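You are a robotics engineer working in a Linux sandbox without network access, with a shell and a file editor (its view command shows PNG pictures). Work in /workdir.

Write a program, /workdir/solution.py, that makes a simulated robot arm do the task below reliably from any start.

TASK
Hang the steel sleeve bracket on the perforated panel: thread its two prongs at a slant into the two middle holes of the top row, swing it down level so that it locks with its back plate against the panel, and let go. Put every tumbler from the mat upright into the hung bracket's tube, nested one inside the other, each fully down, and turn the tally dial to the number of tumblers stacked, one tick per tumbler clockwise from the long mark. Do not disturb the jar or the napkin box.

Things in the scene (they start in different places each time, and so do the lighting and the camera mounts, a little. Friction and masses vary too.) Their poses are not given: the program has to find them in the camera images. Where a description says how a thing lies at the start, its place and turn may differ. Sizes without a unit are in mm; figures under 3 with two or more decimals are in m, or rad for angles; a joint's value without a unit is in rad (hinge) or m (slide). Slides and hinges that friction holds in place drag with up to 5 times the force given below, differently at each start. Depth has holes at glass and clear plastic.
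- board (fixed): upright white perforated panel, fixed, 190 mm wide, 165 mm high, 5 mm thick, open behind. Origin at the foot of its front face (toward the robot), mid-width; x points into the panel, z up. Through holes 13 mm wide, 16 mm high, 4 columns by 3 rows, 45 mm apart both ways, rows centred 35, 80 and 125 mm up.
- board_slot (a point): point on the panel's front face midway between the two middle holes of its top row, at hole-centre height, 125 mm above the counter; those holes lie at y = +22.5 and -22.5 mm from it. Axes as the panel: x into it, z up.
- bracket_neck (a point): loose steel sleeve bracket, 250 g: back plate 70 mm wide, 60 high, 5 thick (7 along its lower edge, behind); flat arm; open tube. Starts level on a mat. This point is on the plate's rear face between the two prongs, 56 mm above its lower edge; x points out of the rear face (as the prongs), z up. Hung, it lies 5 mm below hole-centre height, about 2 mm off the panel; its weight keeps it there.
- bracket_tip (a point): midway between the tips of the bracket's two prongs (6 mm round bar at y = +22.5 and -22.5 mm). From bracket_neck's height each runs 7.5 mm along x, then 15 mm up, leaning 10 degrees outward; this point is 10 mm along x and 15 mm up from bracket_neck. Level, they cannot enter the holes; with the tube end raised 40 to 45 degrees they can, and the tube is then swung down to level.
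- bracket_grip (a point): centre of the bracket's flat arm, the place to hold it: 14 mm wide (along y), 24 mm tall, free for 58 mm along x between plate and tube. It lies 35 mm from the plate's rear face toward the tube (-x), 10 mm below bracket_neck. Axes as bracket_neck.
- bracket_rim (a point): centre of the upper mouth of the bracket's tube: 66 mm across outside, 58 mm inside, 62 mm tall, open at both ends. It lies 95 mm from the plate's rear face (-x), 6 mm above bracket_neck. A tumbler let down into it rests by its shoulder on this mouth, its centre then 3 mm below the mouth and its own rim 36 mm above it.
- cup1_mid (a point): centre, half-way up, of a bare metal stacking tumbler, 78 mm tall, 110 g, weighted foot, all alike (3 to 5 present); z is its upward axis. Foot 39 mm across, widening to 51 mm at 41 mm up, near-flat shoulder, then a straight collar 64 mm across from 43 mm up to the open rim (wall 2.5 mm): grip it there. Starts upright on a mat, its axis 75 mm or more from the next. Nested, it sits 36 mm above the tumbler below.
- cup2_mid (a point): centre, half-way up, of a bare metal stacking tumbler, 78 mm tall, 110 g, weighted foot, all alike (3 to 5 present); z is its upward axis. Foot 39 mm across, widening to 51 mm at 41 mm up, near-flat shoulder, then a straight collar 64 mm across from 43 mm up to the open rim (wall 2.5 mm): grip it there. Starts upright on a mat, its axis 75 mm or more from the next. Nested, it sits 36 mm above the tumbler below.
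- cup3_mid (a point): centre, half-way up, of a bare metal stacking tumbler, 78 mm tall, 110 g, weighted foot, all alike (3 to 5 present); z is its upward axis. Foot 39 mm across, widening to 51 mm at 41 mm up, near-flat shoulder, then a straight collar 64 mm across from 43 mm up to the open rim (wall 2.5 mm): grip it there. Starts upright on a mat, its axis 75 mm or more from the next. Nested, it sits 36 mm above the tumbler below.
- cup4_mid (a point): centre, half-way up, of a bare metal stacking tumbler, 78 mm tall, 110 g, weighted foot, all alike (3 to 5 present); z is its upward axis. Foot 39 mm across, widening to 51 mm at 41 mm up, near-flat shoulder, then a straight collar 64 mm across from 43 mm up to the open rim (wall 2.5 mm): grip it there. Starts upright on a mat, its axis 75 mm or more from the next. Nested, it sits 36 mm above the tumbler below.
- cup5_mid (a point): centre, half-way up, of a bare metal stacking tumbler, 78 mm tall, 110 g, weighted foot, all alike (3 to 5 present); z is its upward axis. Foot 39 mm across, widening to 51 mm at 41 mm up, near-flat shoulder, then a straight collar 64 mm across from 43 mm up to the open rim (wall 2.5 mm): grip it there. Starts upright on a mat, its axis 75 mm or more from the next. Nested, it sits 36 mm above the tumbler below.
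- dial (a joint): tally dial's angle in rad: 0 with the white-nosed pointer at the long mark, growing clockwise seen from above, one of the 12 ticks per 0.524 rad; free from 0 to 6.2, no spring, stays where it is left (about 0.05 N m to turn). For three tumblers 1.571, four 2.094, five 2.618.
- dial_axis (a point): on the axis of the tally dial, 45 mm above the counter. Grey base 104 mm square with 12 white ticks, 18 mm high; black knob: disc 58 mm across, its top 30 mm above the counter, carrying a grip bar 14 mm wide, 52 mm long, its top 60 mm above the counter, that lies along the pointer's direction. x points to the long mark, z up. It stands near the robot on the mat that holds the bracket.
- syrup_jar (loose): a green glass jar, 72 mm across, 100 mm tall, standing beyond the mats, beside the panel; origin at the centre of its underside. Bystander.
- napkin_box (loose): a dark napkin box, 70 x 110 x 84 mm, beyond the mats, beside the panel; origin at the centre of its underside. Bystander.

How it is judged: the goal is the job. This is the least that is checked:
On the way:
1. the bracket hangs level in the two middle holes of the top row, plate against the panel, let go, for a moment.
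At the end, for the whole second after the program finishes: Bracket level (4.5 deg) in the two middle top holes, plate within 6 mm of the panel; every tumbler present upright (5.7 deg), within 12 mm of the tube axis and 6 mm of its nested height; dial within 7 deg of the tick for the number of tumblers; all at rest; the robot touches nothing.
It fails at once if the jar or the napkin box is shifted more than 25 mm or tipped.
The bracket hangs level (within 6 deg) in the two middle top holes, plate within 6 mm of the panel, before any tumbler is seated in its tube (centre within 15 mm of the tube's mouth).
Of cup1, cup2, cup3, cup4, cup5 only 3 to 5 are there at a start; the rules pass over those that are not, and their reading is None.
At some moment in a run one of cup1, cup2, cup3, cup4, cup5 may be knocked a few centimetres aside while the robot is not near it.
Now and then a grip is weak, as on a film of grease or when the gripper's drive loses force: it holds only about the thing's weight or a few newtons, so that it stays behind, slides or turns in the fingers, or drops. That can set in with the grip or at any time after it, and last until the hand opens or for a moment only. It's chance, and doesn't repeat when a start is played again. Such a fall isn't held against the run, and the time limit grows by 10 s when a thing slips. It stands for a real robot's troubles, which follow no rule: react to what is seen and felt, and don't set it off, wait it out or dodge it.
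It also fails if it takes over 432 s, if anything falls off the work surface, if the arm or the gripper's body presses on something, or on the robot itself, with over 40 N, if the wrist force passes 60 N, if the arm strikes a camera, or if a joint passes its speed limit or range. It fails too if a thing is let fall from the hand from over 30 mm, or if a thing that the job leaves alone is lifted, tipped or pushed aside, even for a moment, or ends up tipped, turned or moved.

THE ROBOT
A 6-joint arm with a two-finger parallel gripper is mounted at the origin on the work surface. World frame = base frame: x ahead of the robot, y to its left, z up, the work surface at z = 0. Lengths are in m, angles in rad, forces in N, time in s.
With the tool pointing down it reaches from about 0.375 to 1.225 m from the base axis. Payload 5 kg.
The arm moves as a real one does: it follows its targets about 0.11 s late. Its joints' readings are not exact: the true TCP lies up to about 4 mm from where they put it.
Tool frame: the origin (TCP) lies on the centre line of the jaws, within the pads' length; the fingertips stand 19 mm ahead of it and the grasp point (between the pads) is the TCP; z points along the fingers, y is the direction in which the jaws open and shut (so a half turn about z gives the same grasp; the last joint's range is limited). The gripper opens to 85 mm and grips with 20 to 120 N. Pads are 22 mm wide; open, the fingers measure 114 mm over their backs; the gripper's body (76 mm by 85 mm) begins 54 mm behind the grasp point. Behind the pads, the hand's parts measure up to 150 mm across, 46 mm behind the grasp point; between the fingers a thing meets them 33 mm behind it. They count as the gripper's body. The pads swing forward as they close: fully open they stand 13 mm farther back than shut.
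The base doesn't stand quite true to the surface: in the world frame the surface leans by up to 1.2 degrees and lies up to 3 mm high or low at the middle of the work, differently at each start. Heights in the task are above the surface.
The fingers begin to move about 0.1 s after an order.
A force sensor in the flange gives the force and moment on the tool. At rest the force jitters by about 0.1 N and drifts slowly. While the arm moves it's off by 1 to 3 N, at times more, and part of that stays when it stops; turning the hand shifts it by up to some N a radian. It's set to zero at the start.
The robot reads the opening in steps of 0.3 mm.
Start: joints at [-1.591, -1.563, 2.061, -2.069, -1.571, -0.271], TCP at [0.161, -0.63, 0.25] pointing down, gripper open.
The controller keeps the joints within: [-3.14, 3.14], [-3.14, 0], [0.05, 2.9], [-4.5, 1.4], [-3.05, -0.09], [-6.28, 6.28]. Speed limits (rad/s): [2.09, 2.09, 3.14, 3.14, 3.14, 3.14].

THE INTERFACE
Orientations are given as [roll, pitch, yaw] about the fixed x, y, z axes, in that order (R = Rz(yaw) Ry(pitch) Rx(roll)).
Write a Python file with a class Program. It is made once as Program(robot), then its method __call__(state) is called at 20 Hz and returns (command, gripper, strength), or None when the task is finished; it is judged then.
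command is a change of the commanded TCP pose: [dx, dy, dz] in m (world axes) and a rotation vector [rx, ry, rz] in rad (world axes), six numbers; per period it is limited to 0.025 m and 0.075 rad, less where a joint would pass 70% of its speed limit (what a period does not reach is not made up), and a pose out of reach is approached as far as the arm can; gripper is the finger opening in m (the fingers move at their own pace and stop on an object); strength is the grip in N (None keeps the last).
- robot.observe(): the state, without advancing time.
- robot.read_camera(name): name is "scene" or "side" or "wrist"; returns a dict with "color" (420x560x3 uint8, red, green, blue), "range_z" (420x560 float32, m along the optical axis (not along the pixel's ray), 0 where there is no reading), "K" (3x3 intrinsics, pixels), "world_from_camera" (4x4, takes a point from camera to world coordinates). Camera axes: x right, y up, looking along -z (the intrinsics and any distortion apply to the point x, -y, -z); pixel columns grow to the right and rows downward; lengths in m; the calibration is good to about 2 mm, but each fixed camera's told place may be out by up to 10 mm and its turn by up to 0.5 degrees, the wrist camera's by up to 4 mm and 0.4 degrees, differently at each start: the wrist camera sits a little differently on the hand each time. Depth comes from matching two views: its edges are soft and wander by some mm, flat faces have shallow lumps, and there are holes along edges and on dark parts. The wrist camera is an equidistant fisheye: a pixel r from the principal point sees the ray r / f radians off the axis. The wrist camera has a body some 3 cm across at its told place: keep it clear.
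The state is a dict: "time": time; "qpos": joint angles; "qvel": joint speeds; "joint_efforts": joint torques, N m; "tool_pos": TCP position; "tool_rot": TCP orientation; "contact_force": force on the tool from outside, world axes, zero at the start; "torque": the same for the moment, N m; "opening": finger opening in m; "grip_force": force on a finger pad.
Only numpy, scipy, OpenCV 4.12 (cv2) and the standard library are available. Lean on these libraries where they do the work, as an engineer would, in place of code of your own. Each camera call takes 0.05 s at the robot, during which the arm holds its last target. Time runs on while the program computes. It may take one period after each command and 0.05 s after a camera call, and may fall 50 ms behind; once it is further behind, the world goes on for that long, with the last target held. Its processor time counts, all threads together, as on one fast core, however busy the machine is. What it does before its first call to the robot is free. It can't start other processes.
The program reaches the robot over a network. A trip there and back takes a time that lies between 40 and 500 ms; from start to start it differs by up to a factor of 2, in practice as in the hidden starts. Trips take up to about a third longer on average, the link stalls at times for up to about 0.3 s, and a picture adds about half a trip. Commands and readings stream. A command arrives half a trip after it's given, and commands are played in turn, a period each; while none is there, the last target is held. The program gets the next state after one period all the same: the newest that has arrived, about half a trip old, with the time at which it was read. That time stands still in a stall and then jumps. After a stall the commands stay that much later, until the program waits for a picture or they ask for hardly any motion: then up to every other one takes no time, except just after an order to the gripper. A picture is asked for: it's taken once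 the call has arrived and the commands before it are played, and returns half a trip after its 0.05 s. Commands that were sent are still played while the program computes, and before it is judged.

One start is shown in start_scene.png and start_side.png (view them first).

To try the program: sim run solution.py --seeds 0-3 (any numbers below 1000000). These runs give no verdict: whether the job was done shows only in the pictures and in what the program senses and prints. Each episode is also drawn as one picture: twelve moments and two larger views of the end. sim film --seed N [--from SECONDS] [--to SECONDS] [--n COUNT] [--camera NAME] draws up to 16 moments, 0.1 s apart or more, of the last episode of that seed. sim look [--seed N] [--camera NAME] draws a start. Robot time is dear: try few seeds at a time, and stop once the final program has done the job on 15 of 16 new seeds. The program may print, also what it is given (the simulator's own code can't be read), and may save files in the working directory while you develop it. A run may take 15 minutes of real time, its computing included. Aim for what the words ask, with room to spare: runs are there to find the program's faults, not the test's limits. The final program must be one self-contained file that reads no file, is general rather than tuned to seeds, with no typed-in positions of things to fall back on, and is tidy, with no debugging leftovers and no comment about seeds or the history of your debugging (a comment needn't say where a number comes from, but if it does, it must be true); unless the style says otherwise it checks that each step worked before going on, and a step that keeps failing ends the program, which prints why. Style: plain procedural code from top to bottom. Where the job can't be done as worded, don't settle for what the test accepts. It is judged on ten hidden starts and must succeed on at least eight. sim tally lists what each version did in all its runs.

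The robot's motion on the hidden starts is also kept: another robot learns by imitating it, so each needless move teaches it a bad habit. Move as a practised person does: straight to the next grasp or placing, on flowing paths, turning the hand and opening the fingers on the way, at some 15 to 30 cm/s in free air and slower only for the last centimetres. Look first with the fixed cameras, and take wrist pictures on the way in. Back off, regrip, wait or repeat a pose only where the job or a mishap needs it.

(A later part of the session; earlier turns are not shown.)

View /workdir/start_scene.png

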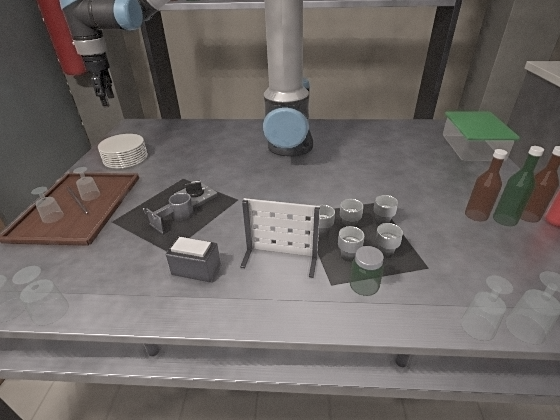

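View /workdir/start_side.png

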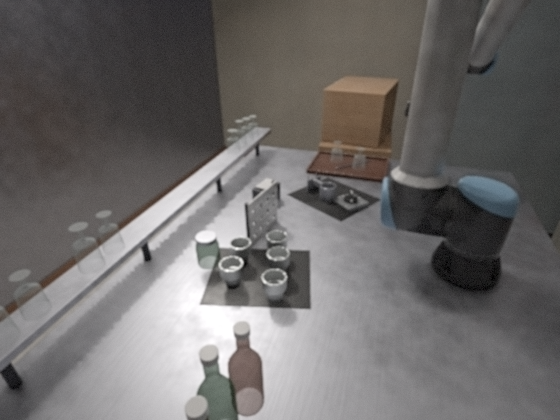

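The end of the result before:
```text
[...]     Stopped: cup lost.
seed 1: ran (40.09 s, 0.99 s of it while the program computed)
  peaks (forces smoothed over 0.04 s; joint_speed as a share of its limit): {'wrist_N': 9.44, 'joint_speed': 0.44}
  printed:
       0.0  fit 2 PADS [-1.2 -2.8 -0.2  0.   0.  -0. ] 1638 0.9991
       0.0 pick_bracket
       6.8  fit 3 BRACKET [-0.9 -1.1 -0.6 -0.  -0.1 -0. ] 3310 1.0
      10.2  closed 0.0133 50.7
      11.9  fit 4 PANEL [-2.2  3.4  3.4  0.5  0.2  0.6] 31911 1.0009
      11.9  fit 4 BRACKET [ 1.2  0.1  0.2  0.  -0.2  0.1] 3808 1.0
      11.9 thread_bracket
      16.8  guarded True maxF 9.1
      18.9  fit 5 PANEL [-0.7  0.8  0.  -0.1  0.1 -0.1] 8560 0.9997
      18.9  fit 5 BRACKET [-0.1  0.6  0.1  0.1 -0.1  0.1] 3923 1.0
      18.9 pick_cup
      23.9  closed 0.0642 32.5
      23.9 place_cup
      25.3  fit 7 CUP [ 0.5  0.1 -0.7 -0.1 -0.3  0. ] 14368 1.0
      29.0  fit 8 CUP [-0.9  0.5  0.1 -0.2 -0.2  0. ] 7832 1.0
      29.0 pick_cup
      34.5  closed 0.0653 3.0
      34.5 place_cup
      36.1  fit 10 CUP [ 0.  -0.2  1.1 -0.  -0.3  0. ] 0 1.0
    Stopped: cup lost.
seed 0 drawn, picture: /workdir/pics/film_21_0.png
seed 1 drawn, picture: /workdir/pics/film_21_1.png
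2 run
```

View /workdir/pics/film_21_0.png

```bash
cd /workdir; cat > tr.py <<'E'
import pickle,sys,numpy as np
np.set_printoptions(suppress=True,linewidth=200,precision=1)
L=pickle.load(open(f'd/r{sys.argv[1]}.pkl','rb'));k=int(sys.argv[4]) if len(sys.argv)>4 else 1
for st,o,h in L['states'][::k]:
    if float(sys.argv[2])<=st['time']<=float(sys.argv[3]):print('%.2f'%st['time'],st['tool_pos']*1e3,None if h is None else h[:3,3]*1e3,np.degrees(st['tool_rot']),'F',st['contact_force'],'M',st['torque']*100,'o %.1f g %.1f'%(st['opening']*1e3,st['grip_force']),None if o is None else o[1])
E
python3 tr.py 0 53.2 56.2; echo; python3 tr.py 1 33.7 36.2; echo; python3 tr.py 1 12 19 3
```

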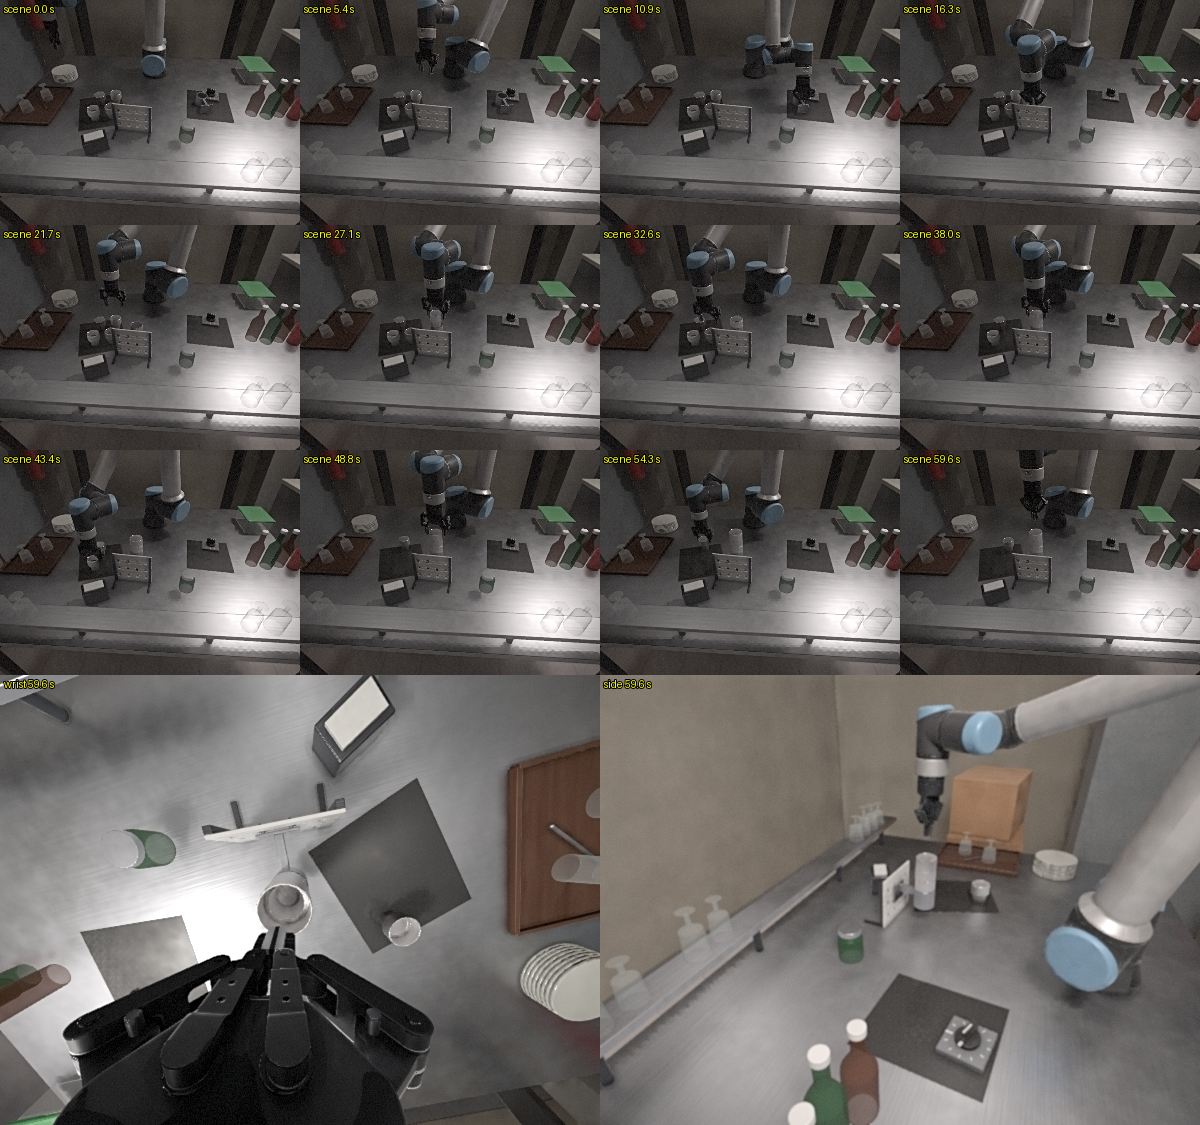

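```text
53.33 [ 370.3 -295.9   85.8] [ 369.9 -295.2   61. ] [-178.6    0.4  -15.6] F [-10.9  -3.    0.6] M [-15.2  37.5   7.4] o 78.1 g 0.0 0.0
53.37 [ 370.1 -295.8   81.1] [ 369.9 -295.2   61. ] [-178.6    0.4  -15.6] F [-10.9  -2.9  -0.3] M [-15.   37.5   7.8] o 78.1 g 0.0 0.0
53.41 [ 370.  -295.7   76.9] [ 369.9 -295.2   61. ] [-178.6    0.4  -15.6] F [-10.7  -3.    1. ] M [-16.8  35.9   7. ] o 78.1 g 0.0 0.0
53.46 [ 370.  -295.5   72.6] [ 369.9 -295.2   61. ] [-178.6    0.4  -15.6] F [-10.5  -3.3   1.6] M [-13.6  35.4   7.4] o 78.1 g 0.0 0.0
53.51 [ 369.9 -295.4   69.1] [ 369.9 -295.2   61. ] [-178.6    0.4  -15.6] F [-10.1  -3.8  -0.3] M [-15.9  33.3   6.6] o 78.1 g 0.0 0.0
53.52 [ 369.9 -295.3   68.1] [ 369.9 -295.2   61. ] [-178.6    0.4  -15.6] F [-10.1  -4.2   0.2] M [-15.9  33.7   7.4] o 78.1 g 0.0 0.0
53.57 [ 369.9 -295.3   66. ] [ 369.9 -295.2   61. ] [-178.6    0.4  -15.6] F [-10.2  -3.6  -0.2] M [-17.   34.6   7.1] o 78.1 g 0.0 0.0
53.62 [ 369.9 -295.2   64. ] [ 369.9 -295.2   61. ] [-178.6    0.4  -15.6] F [-9.9 -3.4 -0.1] M [-15.7  35.9   7.5] o 78.1 g 0.0 0.0
53.67 [ 369.9 -295.2   62.7] [ 369.9 -295.2   61. ] [-178.6    0.4  -15.6] F [-9.9 -3.   0.4] M [-16.7  35.7   6.7] o 78.1 g 0.0 0.0
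53.73 [ 369.9 -295.2   61.6] [ 369.9 -295.2   61. ] [-178.6    0.4  -15.6] F [-10.2  -3.7   0.2] M [-17.6  35.3   7.2] o 78.1 g 0.0 0.0
53.78 [ 369.9 -295.2   61.2] [ 369.9 -295.2   61. ] [-178.6    0.4  -15.6] F [-10.2  -3.7   0.2] M [-17.2  35.6   8.1] o 78.1 g 0.0 0.0
53.83 [ 369.9 -295.2   61.1] [ 369.9 -295.2   61. ] [-178.6    0.4  -15.6] F [-10.7  -3.8   0.2] M [-17.5  35.2   7.7] o 76.7 g 0.0 0.0
53.88 [ 369.9 -295.2   61. ] [ 369.9 -295.2   61. ] [-178.6    0.4  -15.6] F [-10.2  -3.5   0.4] M [-16.4  35.7   7.6] o 69.9 g 0.0 0.0
53.93 [ 370.  -295.3   61.1] [ 369.9 -295.2   61. ] [-178.6    0.4  -15.6] F [-12.4   0.4  19.8] M [99.7 92.2  8.7] o 64.2 g 28.1 0.0
54.02 [ 370.2 -295.6   61.3] [ 369.9 -295.2   61. ] [-178.6    0.4  -15.6] F [-10.7  -2.7   7.8] M [ 9.1 49.1  7.1] o 64.2 g 31.4 0.0
54.07 [ 370.2 -295.6   61.3] [ 370.1 -295.1   61.2] [-178.6    0.4  -15.6] F [-10.7  -2.7   7.7] M [ 8.9 48.9  7. ] o 64.2 g 31.4 0.0
54.12 [ 370.1 -295.4   61.2] [ 370.5 -294.5   62.1] [-178.6    0.4  -15.6] F [-9.8 -4.6  0.4] M [-22.6  36.4   6.7] o 62.0 g 19.9 0.0
54.17 [ 370.  -295.3   61.1] [ 371.7 -292.9   64.3] [-178.6    0.4  -15.6] F [-10.6  -4.2   0.1] M [-22.3  35.5   7. ] o 62.3 g 14.1 0.0
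54.22 [ 370.  -295.2   61. ] [ 373.8 -290.1   68.4] [-178.6    0.4  -15.6] F [-10.2  -3.2   0.2] M [-15.5  40.8   7.4] o 62.3 g 3.7 0.0
54.27 [ 369.9 -295.2   61. ] [ 377.  -285.9   74.5] [-178.6    0.4  -15.6] F [-10.2  -3.9   0.8] M [-15.8  40.5   6.9] o 62.3 g 2.8 0.0
54.30 [ 369.9 -295.2   61. ] [ 381.2 -280.4   82.5] [-178.6    0.4  -15.6] F [-10.   -3.4   0.4] M [-15.9  36.8   7.1] o 62.3 g 2.7 0.0
54.35 [ 369.9 -295.2   61. ] [ 386.1 -273.9   91.7] [-178.6    0.4  -15.6] F [-10.3  -3.5   0.7] M [-16.1  37.1   6.8] o 62.3 g 2.7 0.0
54.40 [ 369.9 -295.2   61. ] [ 391.3 -267.   101.7] [-178.6    0.4  -15.6] F [-10.2  -3.5   0.6] M [-15.6  36.7   6.8] o 62.3 g 2.7 0.0
54.47 [ 369.9 -295.2   61. ] [ 396.7 -260.   111.9] [-178.6    0.4  -15.6] F [-10.   -3.2   0.2] M [-16.   37.1   6.4] o 62.3 g 2.7 0.0
54.52 [ 369.9 -295.2   61. ] [ 402.  -252.9  122.1] [-178.6    0.4  -15.6] F [-10.4  -3.1   0.2] M [-15.5  37.    6.1] o 62.3 g 2.7 0.0
54.57 [ 369.9 -295.2   61. ] [ 407.4 -245.8  132.3] [-178.6    0.4  -15.6] F [-10.2  -3.5   0.3] M [-17.8  37.8   7.5] o 62.3 g 2.6 0.0
54.59 [ 370.  -295.2   61. ] [ 412.7 -238.8  142.5] [-178.6    0.4  -15.6] F [-10.6  -3.5   0.2] M [-22.7  38.5   6.6] o 62.3 g 2.7 0.0
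54.64 [ 370.  -295.1   61.2] [ 418.1 -231.7  152.7] [-178.6    0.4  -15.6] F [-10.3  -3.9   0.3] M [-25.7  40.    7. ] o 62.3 g 2.7 0.0
54.69 [ 370.4 -294.6   61.8] [ 423.4 -224.7  162.9] [-178.6    0.4  -15.6] F [-10.7  -3.8  -0.4] M [-29.4  41.7   7.4] o 62.3 g 2.6 0.0
54.74 [ 371.2 -293.4   63.4] [ 428.8 -217.6  173.1] [-178.6    0.4  -15.6] F [-10.9  -3.9  -0.7] M [-32.7  44.4   7.5] o 62.3 g 2.5 0.0
54.79 [ 372.8 -291.3   66.4] [ 434.1 -210.6  183.2] [-178.6    0.4  -15.6] F [-10.7  -4.6  -1.4] M [-36.2  45.9   8.1] o 62.3 g 2.3 0.0
54.84 [ 375.3 -288.    71.1] [ 439.5 -203.5  193.4] [-178.6    0.5  -15.6] F [-11.   -5.2  -2.6] M [-35.9  46.7   7.4] o 62.3 g 2.4 0.0
54.90 [ 379.4 -282.7   78.8] [ 444.8 -196.4  203.6] [-178.6    0.5  -15.7] F [-10.7  -5.3  -1.6] M [-30.   45.3   7.8] o 62.3 g 2.3 0.0
54.95 [ 383.7 -277.1   87. ] [ 450.2 -189.4  213.8] [-178.6    0.4  -15.7] F [-11.   -4.5  -1.7] M [-31.7  43.3   7.5] o 62.3 g 1.3 0.0
55.00 [ 388.7 -270.8   96.2] [ 455.5 -182.3  224. ] [-178.6    0.4  -15.6] F [-11.2  -4.1   0.1] M [-20.9  38.8   7.6] o 58.8 g 0.0 0.0
55.08 [ 396.5 -260.7  111. ] [ 460.9 -175.3  234.2] [-178.6    0.4  -15.6] F [-12.6  -4.6  -0.2] M [-18.7  37.2   7.9] o 47.3 g 0.0 0.0
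55.12 [ 401.8 -253.8  121.2] [ 466.2 -168.2  244.4] [-178.6    0.4  -15.6] F [-9.5 -5.  -0.6] M [-18.6  36.5   7.4] o 39.7 g 0.0 0.0
55.17 [ 407.2 -246.7  131.3] [ 471.6 -161.1  254.6] [-178.7    0.4  -15.6] F [-10.5  -3.9  -0. ] M [-16.8  36.6   7.3] o 31.8 g 0.0 0.0
55.22 [ 411.7 -240.9  139.8] [ 476.9 -154.1  264.8] [-178.7    0.4  -15.6] F [-8.7 -3.7 -1.2] M [-16.4  36.7   7.1] o 25.0 g 0.0 0.0
55.27 [ 417.  -233.8  150. ] [ 482.3 -147.   274.9] [-178.7    0.4  -15.6] F [-11.   -4.1  -0.1] M [-16.4  35.5   7.4] o 17.1 g 0.0 0.0
55.32 [ 422.4 -226.8  160.2] [ 487.7 -139.9  284.9] [-178.7    0.4  -15.6] F [-10.8  -5.7  -0.2] M [-17.2  35.3   7.4] o 9.0 g 0.0 0.0
55.38 [ 428.6 -218.5  172.1] [ 493.3 -132.5  294.1] [-178.7    0.4  -15.6] F [-9.6 -4.1  0.9] M [-16.8  36.    7.1] o 0.8 g 0.0 0.0
55.42 [ 434.  -211.4  182.3] [ 499.3 -124.5  302.1] [-178.7    0.4  -15.6] F [-10.5  -3.9   1.1] M [-16.3  36.6   7.1] o 0.0 g 0.0 0.0
55.48 [ 439.3 -204.4  192.5] [ 505.9 -115.9  308.3] [-178.7    0.4  -15.6] F [-10.4  -3.6   0.9] M [-16.7  37.6   7. ] o 0.0 g 0.0 0.0
55.51 [ 442.9 -199.7  199.3] [ 512.8 -106.8  312.6] [-178.7    0.4  -15.6] F [-9.5 -4.6  1.3] M [-17.3  35.9   6.6] o 0.0 g 0.0 0.0
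55.54 [ 446.4 -195.   206.1] [519.6 -97.8 315.2] [-178.7    0.4  -15.6] F [-11.4  -4.1  -1.4] M [-17.1  37.4   7.1] o 0.0 g 0.0 0.0
55.59 [ 451.8 -187.9  216.3] [525.8 -89.7 316.4] [-178.7    0.4  -15.6] F [-9.6 -4.8 -1. ] M [-17.5  36.    6.8] o 0.0 g 0.0 0.0
55.64 [ 457.1 -180.8  226.4] [530.6 -83.3 317. ] [-178.7    0.4  -15.6] F [-11.   -4.5  -0.6] M [-17.9  35.9   7.1] o 0.0 g 0.0 0.0
55.67 [ 459.8 -177.3  231.5] [533.9 -78.9 317.2] [-178.7    0.3  -15.6] F [-10.2  -4.4   0.2] M [-17.3  36.4   7.3] o 0.0 g 0.0 0.0
55.72 [ 465.1 -170.2  241.7] [535.7 -76.6 317.4] [-178.7    0.3  -15.6] F [-9.3 -4.2 -0.7] M [-17.1  35.6   7.1] o 0.0 g 0.0 0.0
55.77 [ 470.5 -163.2  251.9] [536.4 -75.6 317.4] [-178.7    0.3  -15.6] F [-10.2  -2.6  -0.9] M [-17.3  36.1   6.6] o 0.0 g 0.0 0.0
55.86 [ 480.3 -150.2  270.6] [536.6 -75.4 317.4] [-178.8    0.3  -15.6] F [-12.   -2.8   0.2] M [-17.3  37.9   7.6] o 0.0 g 0.0 0.0
55.91 [ 485.8 -143.   280.5] [536.6 -75.4 317.4] [-178.8    0.3  -15.6] F [-9.8 -3.7 -0.3] M [-19.1  38.1   6.6] o 0.0 g 0.0 0.0
55.96 [ 491.4 -135.6  289.8] [536.6 -75.4 317.4] [-178.8    0.3  -15.6] F [-12.2  -4.2   0.2] M [-20.9  40.8   7.2] o 0.0 g 0.0 0.0
56.01 [ 497.4 -127.8  298. ] [536.6 -75.4 317.4] [-178.8    0.3  -15.6] F [-10.5  -4.6   1. ] M [-21.5  40.5   6.9] o 0.0 g 0.0 0.0
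56.06 [ 503.8 -119.5  304.7] [536.6 -75.4 317.4] [-178.8    0.3  -15.6] F [-10.3  -4.2   2.2] M [-19.5  40.4   7.6] o 0.0 g 0.0 None

33.76 [ 466.5 -183.5   67.5] [ 466.5 -183.5   64.1] [179.7   1.  -43.8] F [ 2.6  3.4 -0.7] M [-0.6 -3.8  6.6] o 78.1 g 0.0 0.0
33.81 [ 466.5 -183.5   66. ] [ 466.5 -183.5   64.1] [179.7   1.  -43.8] F [ 2.8  3.4 -0.4] M [-0.  -3.5  6.1] o 78.1 g 0.0 0.0
33.86 [ 466.5 -183.5   65.1] [ 466.5 -183.5   64.1] [179.7   1.  -43.8] F [2.6 3.7 0. ] M [ 0.4 -3.8  6.4] o 78.1 g 0.0 0.0
33.91 [ 466.5 -183.5   64.5] [ 466.5 -183.5   64.1] [179.7   1.  -43.8] F [2.2 3.1 0.4] M [-0.6 -3.2  5.8] o 78.1 g 0.0 0.0
33.96 [ 466.5 -183.5   64.3] [ 466.5 -183.5   64.1] [179.7   1.  -43.8] F [2.6 3.1 0.2] M [ 0.2 -3.2  5.8] o 78.1 g 0.0 0.0
34.01 [ 466.5 -183.5   64.2] [ 466.5 -183.5   64.1] [179.7   1.  -43.8] F [2.6 2.9 0.1] M [-0.2 -3.9  6.3] o 78.1 g 0.0 0.0
34.06 [ 466.5 -183.5   64.1] [ 466.5 -183.5   64.1] [179.7   1.  -43.8] F [2.7 3.2 0.5] M [-0.4 -3.4  6.3] o 72.4 g 0.0 0.0
34.07 [ 466.5 -183.5   64.1] [ 466.5 -183.5   64.1] [179.7   1.  -43.8] F [2.6 2.8 0.4] M [ 0.1 -3.8  6.1] o 71.3 g 0.0 0.0
34.07 [ 466.5 -183.5   64.1] [ 466.5 -183.5   64.1] [179.7   1.  -43.8] F [2.6 2.8 0.4] M [ 0.1 -3.8  6.1] o 71.3 g 0.0 0.0
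34.07 [ 466.5 -183.5   64.1] [ 466.5 -183.5   64.1] [179.7   1.  -43.8] F [2.6 2.8 0.4] M [ 0.1 -3.8  6.1] o 71.3 g 0.0 0.0
34.11 [ 466.5 -183.5   64.1] [ 466.5 -183.5   64.1] [179.7   1.  -43.8] F [1.4 2.3 1.1] M [-4.6  0.4  6.7] o 65.3 g 1.1 0.0
34.16 [ 466.9 -183.8   64.5] [ 466.5 -183.5   64.1] [179.7   1.  -43.8] F [2.1 3.8 5.6] M [21.6 12.4  5.6] o 64.2 g 31.6 0.0
34.21 [ 466.8 -183.8   64.5] [ 466.5 -183.5   64.1] [179.7   1.  -43.8] F [2.5 3.9 6.6] M [17.6  1.2  5.9] o 64.2 g 31.6 0.0
34.40 [ 466.6 -183.6   64.2] [ 466.5 -183.5   64.1] [179.7   1.  -43.8] F [ 2.6  3.  -0.8] M [-2.  -7.1  6.6] o 65.3 g 4.4 0.0
34.43 [ 466.6 -183.6   64.2] [ 466.5 -183.5   64.1] [179.7   1.  -43.8] F [2.8 2.9 0.3] M [-4.8 -7.4  6.3] o 65.3 g 3.7 0.0
34.47 [ 466.6 -183.5   64.2] [ 466.5 -183.5   64.1] [179.7   1.  -43.8] F [2.4 2.8 0.4] M [-3.7 -6.1  6. ] o 65.3 g 3.0 0.0
34.52 [ 466.6 -183.6   64.2] [ 466.6 -183.4   64.3] [179.7   1.  -43.8] F [2.6 3.2 0.6] M [-3.5 -7.1  5.6] o 65.3 g 3.0 0.0
34.57 [ 466.6 -183.5   64.2] [ 467.2 -183.    65.3] [179.7   1.  -43.8] F [2.3 3.2 0.5] M [-3.7 -6.2  6.2] o 65.3 g 3.0 0.0
34.62 [ 466.5 -183.5   64.1] [ 468.4 -182.    67.8] [179.7   1.  -43.8] F [2.4 3.5 0.7] M [-3.  -5.3  6.7] o 65.3 g 2.9 0.0
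34.71 [ 466.6 -183.5   64.2] [ 470.8 -180.1   72.3] [179.7   1.  -43.8] F [2.2 2.7 0.5] M [-3.3 -7.2  6.3] o 65.3 g 2.9 0.0
34.76 [ 466.6 -183.5   64.2] [ 474.2 -177.2   79. ] [179.7   1.  -43.8] F [2.5 2.8 0.4] M [-3.7 -7.2  6.3] o 65.3 g 2.9 0.0
34.81 [ 466.6 -183.5   64.2] [ 478.8 -173.5   87.7] [179.7   1.  -43.8] F [3.  3.4 0.3] M [-4.2 -6.4  6.4] o 65.3 g 2.9 0.0
34.81 [ 466.6 -183.5   64.2] [ 484.1 -169.1   97.9] [179.7   1.  -43.8] F [3.  3.4 0.3] M [-4.2 -6.4  6.4] o 65.3 g 2.9 0.0
34.84 [ 466.6 -183.5   64.2] [ 489.8 -164.4  108.9] [179.7   1.  -43.8] F [2.5 2.9 0.5] M [-3.4 -6.5  6.2] o 65.3 g 2.9 0.0
34.89 [ 466.5 -183.5   64.1] [ 495.6 -159.6  120.1] [179.7   1.  -43.8] F [2.3 2.9 0.5] M [-4.1 -6.5  6.3] o 65.3 g 2.9 0.0
34.94 [ 466.6 -183.5   64.1] [ 501.4 -154.9  131.3] [179.7   1.  -43.8] F [2.5 2.9 0.3] M [-4.1 -7.   7.1] o 65.3 g 2.9 0.0
34.99 [ 466.6 -183.5   64.1] [ 507.3 -150.1  142.5] [179.7   1.  -43.8] F [2.5 2.9 0.3] M [-4.5 -6.7  6.7] o 65.3 g 2.9 0.0
35.08 [ 466.6 -183.5   64.2] [ 513.1 -145.3  153.7] [179.7   1.  -43.8] F [2.6 2.9 0.1] M [-5.3 -6.3  6.2] o 65.3 g 2.9 0.0
35.13 [ 466.6 -183.4   64.2] [ 518.9 -140.5  164.9] [179.7   1.  -43.8] F [ 2.2  2.9 -0.4] M [-4.2 -2.   6.2] o 65.3 g 2.8 0.0
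35.18 [ 466.7 -183.2   64.6] [ 524.7 -135.7  176.2] [179.7   1.  -43.8] F [ 1.8  2.3 -0.6] M [-8.4  4.2  6.3] o 65.3 g 2.3 0.0
35.23 [ 467.2 -182.8   65.4] [ 530.5 -131.   187.4] [179.7   1.1 -43.8] F [ 1.   2.2 -0.4] M [-10.4   6.    6.4] o 65.3 g 0.8 0.0
35.27 [ 468.3 -181.8   67.6] [ 536.4 -126.2  198.6] [179.7   1.1 -43.8] F [ 1.3  2.7 -1.4] M [-9.7  8.7  7.4] o 64.2 g 1.1 0.0
35.33 [ 470.2 -180.2   71.4] [ 542.3 -121.3  209.5] [179.7   1.1 -43.8] F [ 2.5  2.5 -1.5] M [-10.1  13.9   5.4] o 62.3 g 4.6 0.0
35.37 [ 472.2 -178.7   75.1] [ 548.5 -116.2  219.7] [179.7   1.1 -43.8] F [ 1.7  3.2 -2.1] M [-12.8   7.    4.9] o 62.3 g 3.3 0.0
35.38 [ 473.1 -178.    76.7] [ 555.4 -110.5  228.4] [179.6   1.1 -43.8] F [ 2.4  3.3 -2.2] M [-13.2   9.6   6.8] o 62.3 g 3.2 0.0
35.43 [ 476.3 -175.2   83. ] [ 563.1 -104.2  235.1] [179.6   1.1 -43.8] F [ 1.8  3.7 -0.7] M [-12.9  13.5   5.8] o 62.3 g 2.4 0.0
35.48 [ 480.7 -171.7   91.3] [571.8 -97.1 239.6] [179.6   1.1 -43.8] F [2.9 2.  0.3] M [-8.6  8.4  5.9] o 62.3 g 1.1 0.0
35.53 [ 485.9 -167.6  101.1] [581.  -89.5 242.2] [179.6   1.1 -43.8] F [ 3.7  1.7 -0.7] M [-2.6 -0.3  5.3] o 57.4 g 0.0 0.0
35.63 [ 494.2 -161.6  116.8] [590.2 -82.  243.4] [179.6   1.  -43.8] F [ 3.3  1.5 -1.3] M [-9.5 -0.7  6. ] o 42.4 g 0.0 0.0
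35.68 [ 497.2 -158.4  123. ] [598.3 -75.3 243.8] [179.6   1.1 -43.8] F [ 2.   1.7 -0.7] M [-5.3 10.5  6.1] o 34.5 g 0.0 0.0
35.73 [ 501.7 -154.5  131.7] [604.6 -70.1 244. ] [179.6   1.1 -43.8] F [ 1.9  2.  -1.5] M [-3.4  4.1  5.3] o 26.4 g 0.0 0.0
35.81 [ 509.9 -148.1  147.3] [608.8 -66.7 244.1] [179.6   1.1 -43.8] F [ 3.3  3.2 -0.1] M [-0.9 -2.   5.5] o 14.4 g 0.0 0.0
35.86 [ 515.7 -143.5  158.3] [611.1 -64.8 244.1] [179.6   1.1 -43.8] F [ 2.5  3.9 -0.8] M [-0.7 -3.1  6.2] o 6.5 g 0.0 0.0
35.91 [ 521.5 -138.8  169.4] [612.1 -64.  244.2] [179.6   1.1 -43.8] F [1.6 3.7 1.1] M [-0.2 -3.6  6.1] o 0.5 g 0.0 0.0
35.92 [ 523.5 -137.2  173.2] [612.3 -63.8 244.2] [179.6   1.1 -43.8] F [1.2 4.2 1.3] M [ 0.2 -4.1  5.8] o 0.0 g 0.0 0.0
35.92 [ 523.5 -137.2  173.2] [612.3 -63.8 244.2] [179.6   1.1 -43.8] F [1.2 4.2 1.3] M [ 0.2 -4.1  5.8] o 0.0 g 0.0 0.0
35.97 [ 528.3 -133.2  182.5] [612.3 -63.8 244.2] [179.6   1.1 -43.8] F [1.3 3.4 1.1] M [ 0.7 -2.7  6.4] o 0.0 g 0.0 0.0
36.02 [ 534.2 -128.4  193.7] [612.3 -63.8 244.2] [179.6   1.1 -43.8] F [ 1.4  2.  -1.5] M [-1.2 -2.4  6.7] o 0.0 g 0.0 0.0
36.07 [ 540.2 -123.5  204.5] [612.3 -63.8 244.2] [179.6   1.1 -43.8] F [ 2.1  3.8 -0.4] M [-1.8 -0.2  6.2] o 0.0 g 0.0 None

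12.92 [615.4 -66.6 134.8] [616.3 -66.7 135.1] [179.9 -24.   -4. ] F [-0.7  9.   0.7] M [  4.9 104.3  14.3] o 13.3 g 50.2 0.0
13.12 [615.4 -66.7 134.8] [620.5 -66.7 135.4] [179.9 -24.   -4. ] F [-0.1  9.   0.4] M [  4.5 105.1  13.7] o 13.3 g 50.2 0.0
13.27 [615.4 -66.6 134.8] [627.3 -66.6 135.9] [179.9 -24.   -4. ] F [-0.3  9.3  0.2] M [  5.3 104.9  13.9] o 13.3 g 50.2 0.0
13.42 [615.4 -66.6 134.8] [634.4 -66.6 136.4] [179.9 -24.   -4. ] F [-0.5  9.   0.3] M [  4.9 105.   14. ] o 13.3 g 50.2 0.0
13.57 [615.7 -66.5 134.6] [641.4 -66.5 136.9] [179.9 -23.1  -4. ] F [-0.9  8.6  0.2] M [  6.4 112.7  13.4] o 13.3 g 50.2 0.0
13.71 [618.7 -66.7 134.6] [647.7 -66.5 137.4] [180.  -19.3  -4. ] F [ 1.   8.3 -0.8] M [ 3.2 72.1 14.2] o 13.3 g 50.2 0.0
13.88 [620.9 -66.4 134.7] [651.7 -66.6 137.7] [-180.   -16.1   -3.9] F [-1.1  7.8 -1. ] M [ 10.5 104.1  14.6] o 13.3 g 50.2 0.0
14.01 [625.9 -66.6 134.7] [654.5 -66.7 137.9] [-179.9   -9.8   -3.9] F [ 1.5  7.5 -1.7] M [ 7.2 50.2 14.5] o 13.3 g 50.2 0.0
14.20 [634.4 -66.6 135.7] [657.2 -66.9 138.2] [-179.8    1.    -3.7] F [ 2.7  8.  -0.5] M [ 3.9 -2.4 14.7] o 13.3 g 50.2 0.0
14.33 [640.7 -66.6 136.3] [659.8 -67.1 138.7] [-179.8    9.3   -3.6] F [ 2.5  7.6 -2.6] M [  2.1 -45.3  12.9] o 13.3 g 50.2 0.0
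14.47 [646.8 -66.6 136.9] [662.4 -67.2 139.5] [-179.7   16.8   -3.5] F [ 3.3  9.4 -4.8] M [  2.2 -84.2  12.4] o 13.3 g 50.2 0.0
14.63 [651.4 -66.6 137.4] [664.9 -67.4 140.5] [-179.6   20.7   -3.4] F [ 4.4  8.  -5.1] M [   1.8 -101.4   12.9] o 13.3 g 50.2 0.0
14.78 [654.  -66.7 137.7] [667.2 -67.5 141.8] [-179.6   21.4   -3.4] F [ 4.1  8.  -5.4] M [  2.1 -97.3  12.6] o 13.3 g 50.2 0.0
14.90 [656.1 -66.8 137.9] [669.  -67.6 142.2] [-179.6   21.5   -3.4] F [ 3.5  8.2 -5. ] M [  2.4 -97.   12.9] o 13.3 g 50.2 0.0
15.05 [658.8 -67.  138.4] [669.3 -67.6 140.3] [-179.6   21.5   -3.4] F [ 3.2  8.4 -5. ] M [  1.7 -96.6  12.9] o 13.3 g 50.2 0.0
15.20 [661.4 -67.1 139. ] [668.7 -67.6 137.2] [-179.6   21.5   -3.4] F [ 3.6  7.5 -5.6] M [  1.8 -96.4  11.8] o 13.3 g 50.2 0.0
15.32 [663.3 -67.2 139.7] [668.1 -67.5 134. ] [-179.6   21.5   -3.4] F [ 3.7  8.6 -5.8] M [  2.2 -96.5  12.4] o 13.3 g 50.2 0.0
15.53 [666.8 -67.5 141.4] [667.8 -67.5 130.7] [-179.6   21.4   -3.4] F [ 3.6  8.2 -5.3] M [  2.2 -97.8  12.8] o 13.3 g 50.2 0.0
15.70 [668.9 -67.7 141.9] [667.7 -67.4 127.4] [-179.6   20.5   -3.4] F [ 3.6  7.3 -5.2] M [  2.4 -93.7  11.8] o 13.3 g 50.2 0.0
15.84 [669.3 -67.7 140.2] [667.8 -67.4 124.1] [-179.6   17.7   -3.4] F [ 3.6  7.5 -4.5] M [  2.  -83.5  12.5] o 13.3 g 50.2 0.0
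15.99 [668.7 -67.6 137.2] [668.  -67.4 120.8] [-179.6   13.5   -3.5] F [ 3.5  7.4 -3.4] M [  1.4 -62.5  13. ] o 13.3 g 50.2 0.0
16.01 [668.6 -67.6 136.8] [668.5 -67.4 117.5] [-179.6   13.    -3.5] F [ 3.6  7.1 -3.1] M [  1.7 -59.9  13.2] o 13.3 g 50.2 0.0
16.15 [668.1 -67.5 133.8] [669.1 -67.4 114.3] [-179.6    8.9   -3.5] F [ 3.2  8.2 -2.8] M [  2.2 -40.8  13.5] o 13.3 g 50.2 0.0
16.40 [667.6 -67.4 128.3] [669.7 -67.4 111.4] [-179.6    1.8   -3.6] F [ 2.7  8.2 -1.7] M [ 2.1 -8.1 14.1] o 13.3 g 50.2 0.0
16.55 [667.7 -67.4 125. ] [670.  -67.4 110. ] [-179.6   -2.4   -3.6] F [ 1.7  8.3 -1.8] M [ 1.8 11.1 14.6] o 13.3 g 50.2 0.0
16.74 [668.  -67.4 120.8] [670.1 -67.4 109.8] [-179.6   -7.7   -3.6] F [ 1.9  9.1 -0.4] M [ 2.3 34.8 14.3] o 13.3 g 50.2 0.0
16.85 [668.3 -67.4 118.4] [670.1 -67.4 109.8] [-179.6  -10.6   -3.7] F [ 1.6  8.3 -1.1] M [ 2.  47.8 14.4] o 13.3 g 50.2 0.035
17.01 [668.9 -67.4 115. ] [670.1 -67.4 109.8] [-179.5  -14.8   -3.7] F [1.  7.9 0.1] M [ 1.8 65.  14.1] o 13.3 g 50.2 0.035
17.20 [669.5 -67.4 111.2] [670.1 -67.4 109.8] [-179.5  -19.3   -3.8] F [ 0.1  8.6 -0.7] M [ 1.8 88.7 14. ] o 13.3 g 50.2 0.035
17.31 [669.6 -67.4 109.9] [670.1 -67.4 109.8] [-179.5  -20.8   -3.8] F [ 0.2  8.1 -0.1] M [ 0.3 90.5 12.4] o 13.3 g 50.2 0.035
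17.43 [669.8 -67.4 109.6] [670.1 -67.4 109.8] [-179.5  -21.4   -3.8] F [-0.1  8.1  0.1] M [ 1.8 91.7 12.7] o 13.3 g 50.2 0.035
17.63 [670.1 -67.4 109.8] [670.  -67.4 110. ] [-179.5  -21.5   -3.8] F [0.2 8.4 2.3] M [ 0.8 73.4 13.7] o 34.8 g 0.0 0.078
17.76 [670.1 -67.4 109.8] [668.1 -67.4 114.9] [-179.5  -21.5   -3.8] F [0.2 8.4 2.3] M [ 0.8 73.8 13.7] o 35.1 g 0.0 0.078
17.91 [670.1 -67.5 109.8] [661.8 -67.1 130.9] [-179.5  -21.5   -3.8] F [0.3 8.2 2.4] M [ 0.8 73.9 14.1] o 35.1 g 0.0 0.078
18.07 [670.1 -67.4 109.8] [653.6 -66.7 151.7] [-179.5  -21.5   -3.8] F [0.  8.5 2.5] M [ 1.2 74.  13.7] o 35.1 g 0.0 0.078
18.22 [670.1 -67.5 109.8] [645.3 -66.4 172.6] [-179.5  -21.5   -3.8] F [0.2 8.5 2.6] M [ 1.  73.7 13.6] o 35.1 g 0.0 0.078
18.38 [669.1 -67.4 112. ] [637.2 -66.  193.2] [-179.5  -21.5   -3.8] F [0.4 8.6 1.7] M [ 1.4 73.1 13.8] o 53.0 g 0.0 0.078
18.54 [664.4 -67.2 123.7] [631.3 -65.8 208. ] [-179.5  -21.5   -3.8] F [-0.4  8.   2.1] M [ 1.8 73.7 13.5] o 75.6 g 0.0 0.078
18.68 [658.8 -67.  138.5] [629.7 -65.7 212. ] [-179.5  -21.5   -3.8] F [0.8 7.2 1. ] M [ 1.3 75.1 13.4] o 78.1 g 0.0 0.078
18.82 [651.5 -66.7 157. ] [629.7 -65.7 212.1] [-179.5  -21.5   -3.8] F [-0.   7.5  1.6] M [ 1.6 73.9 13.7] o 78.1 g 0.0 0.078
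```

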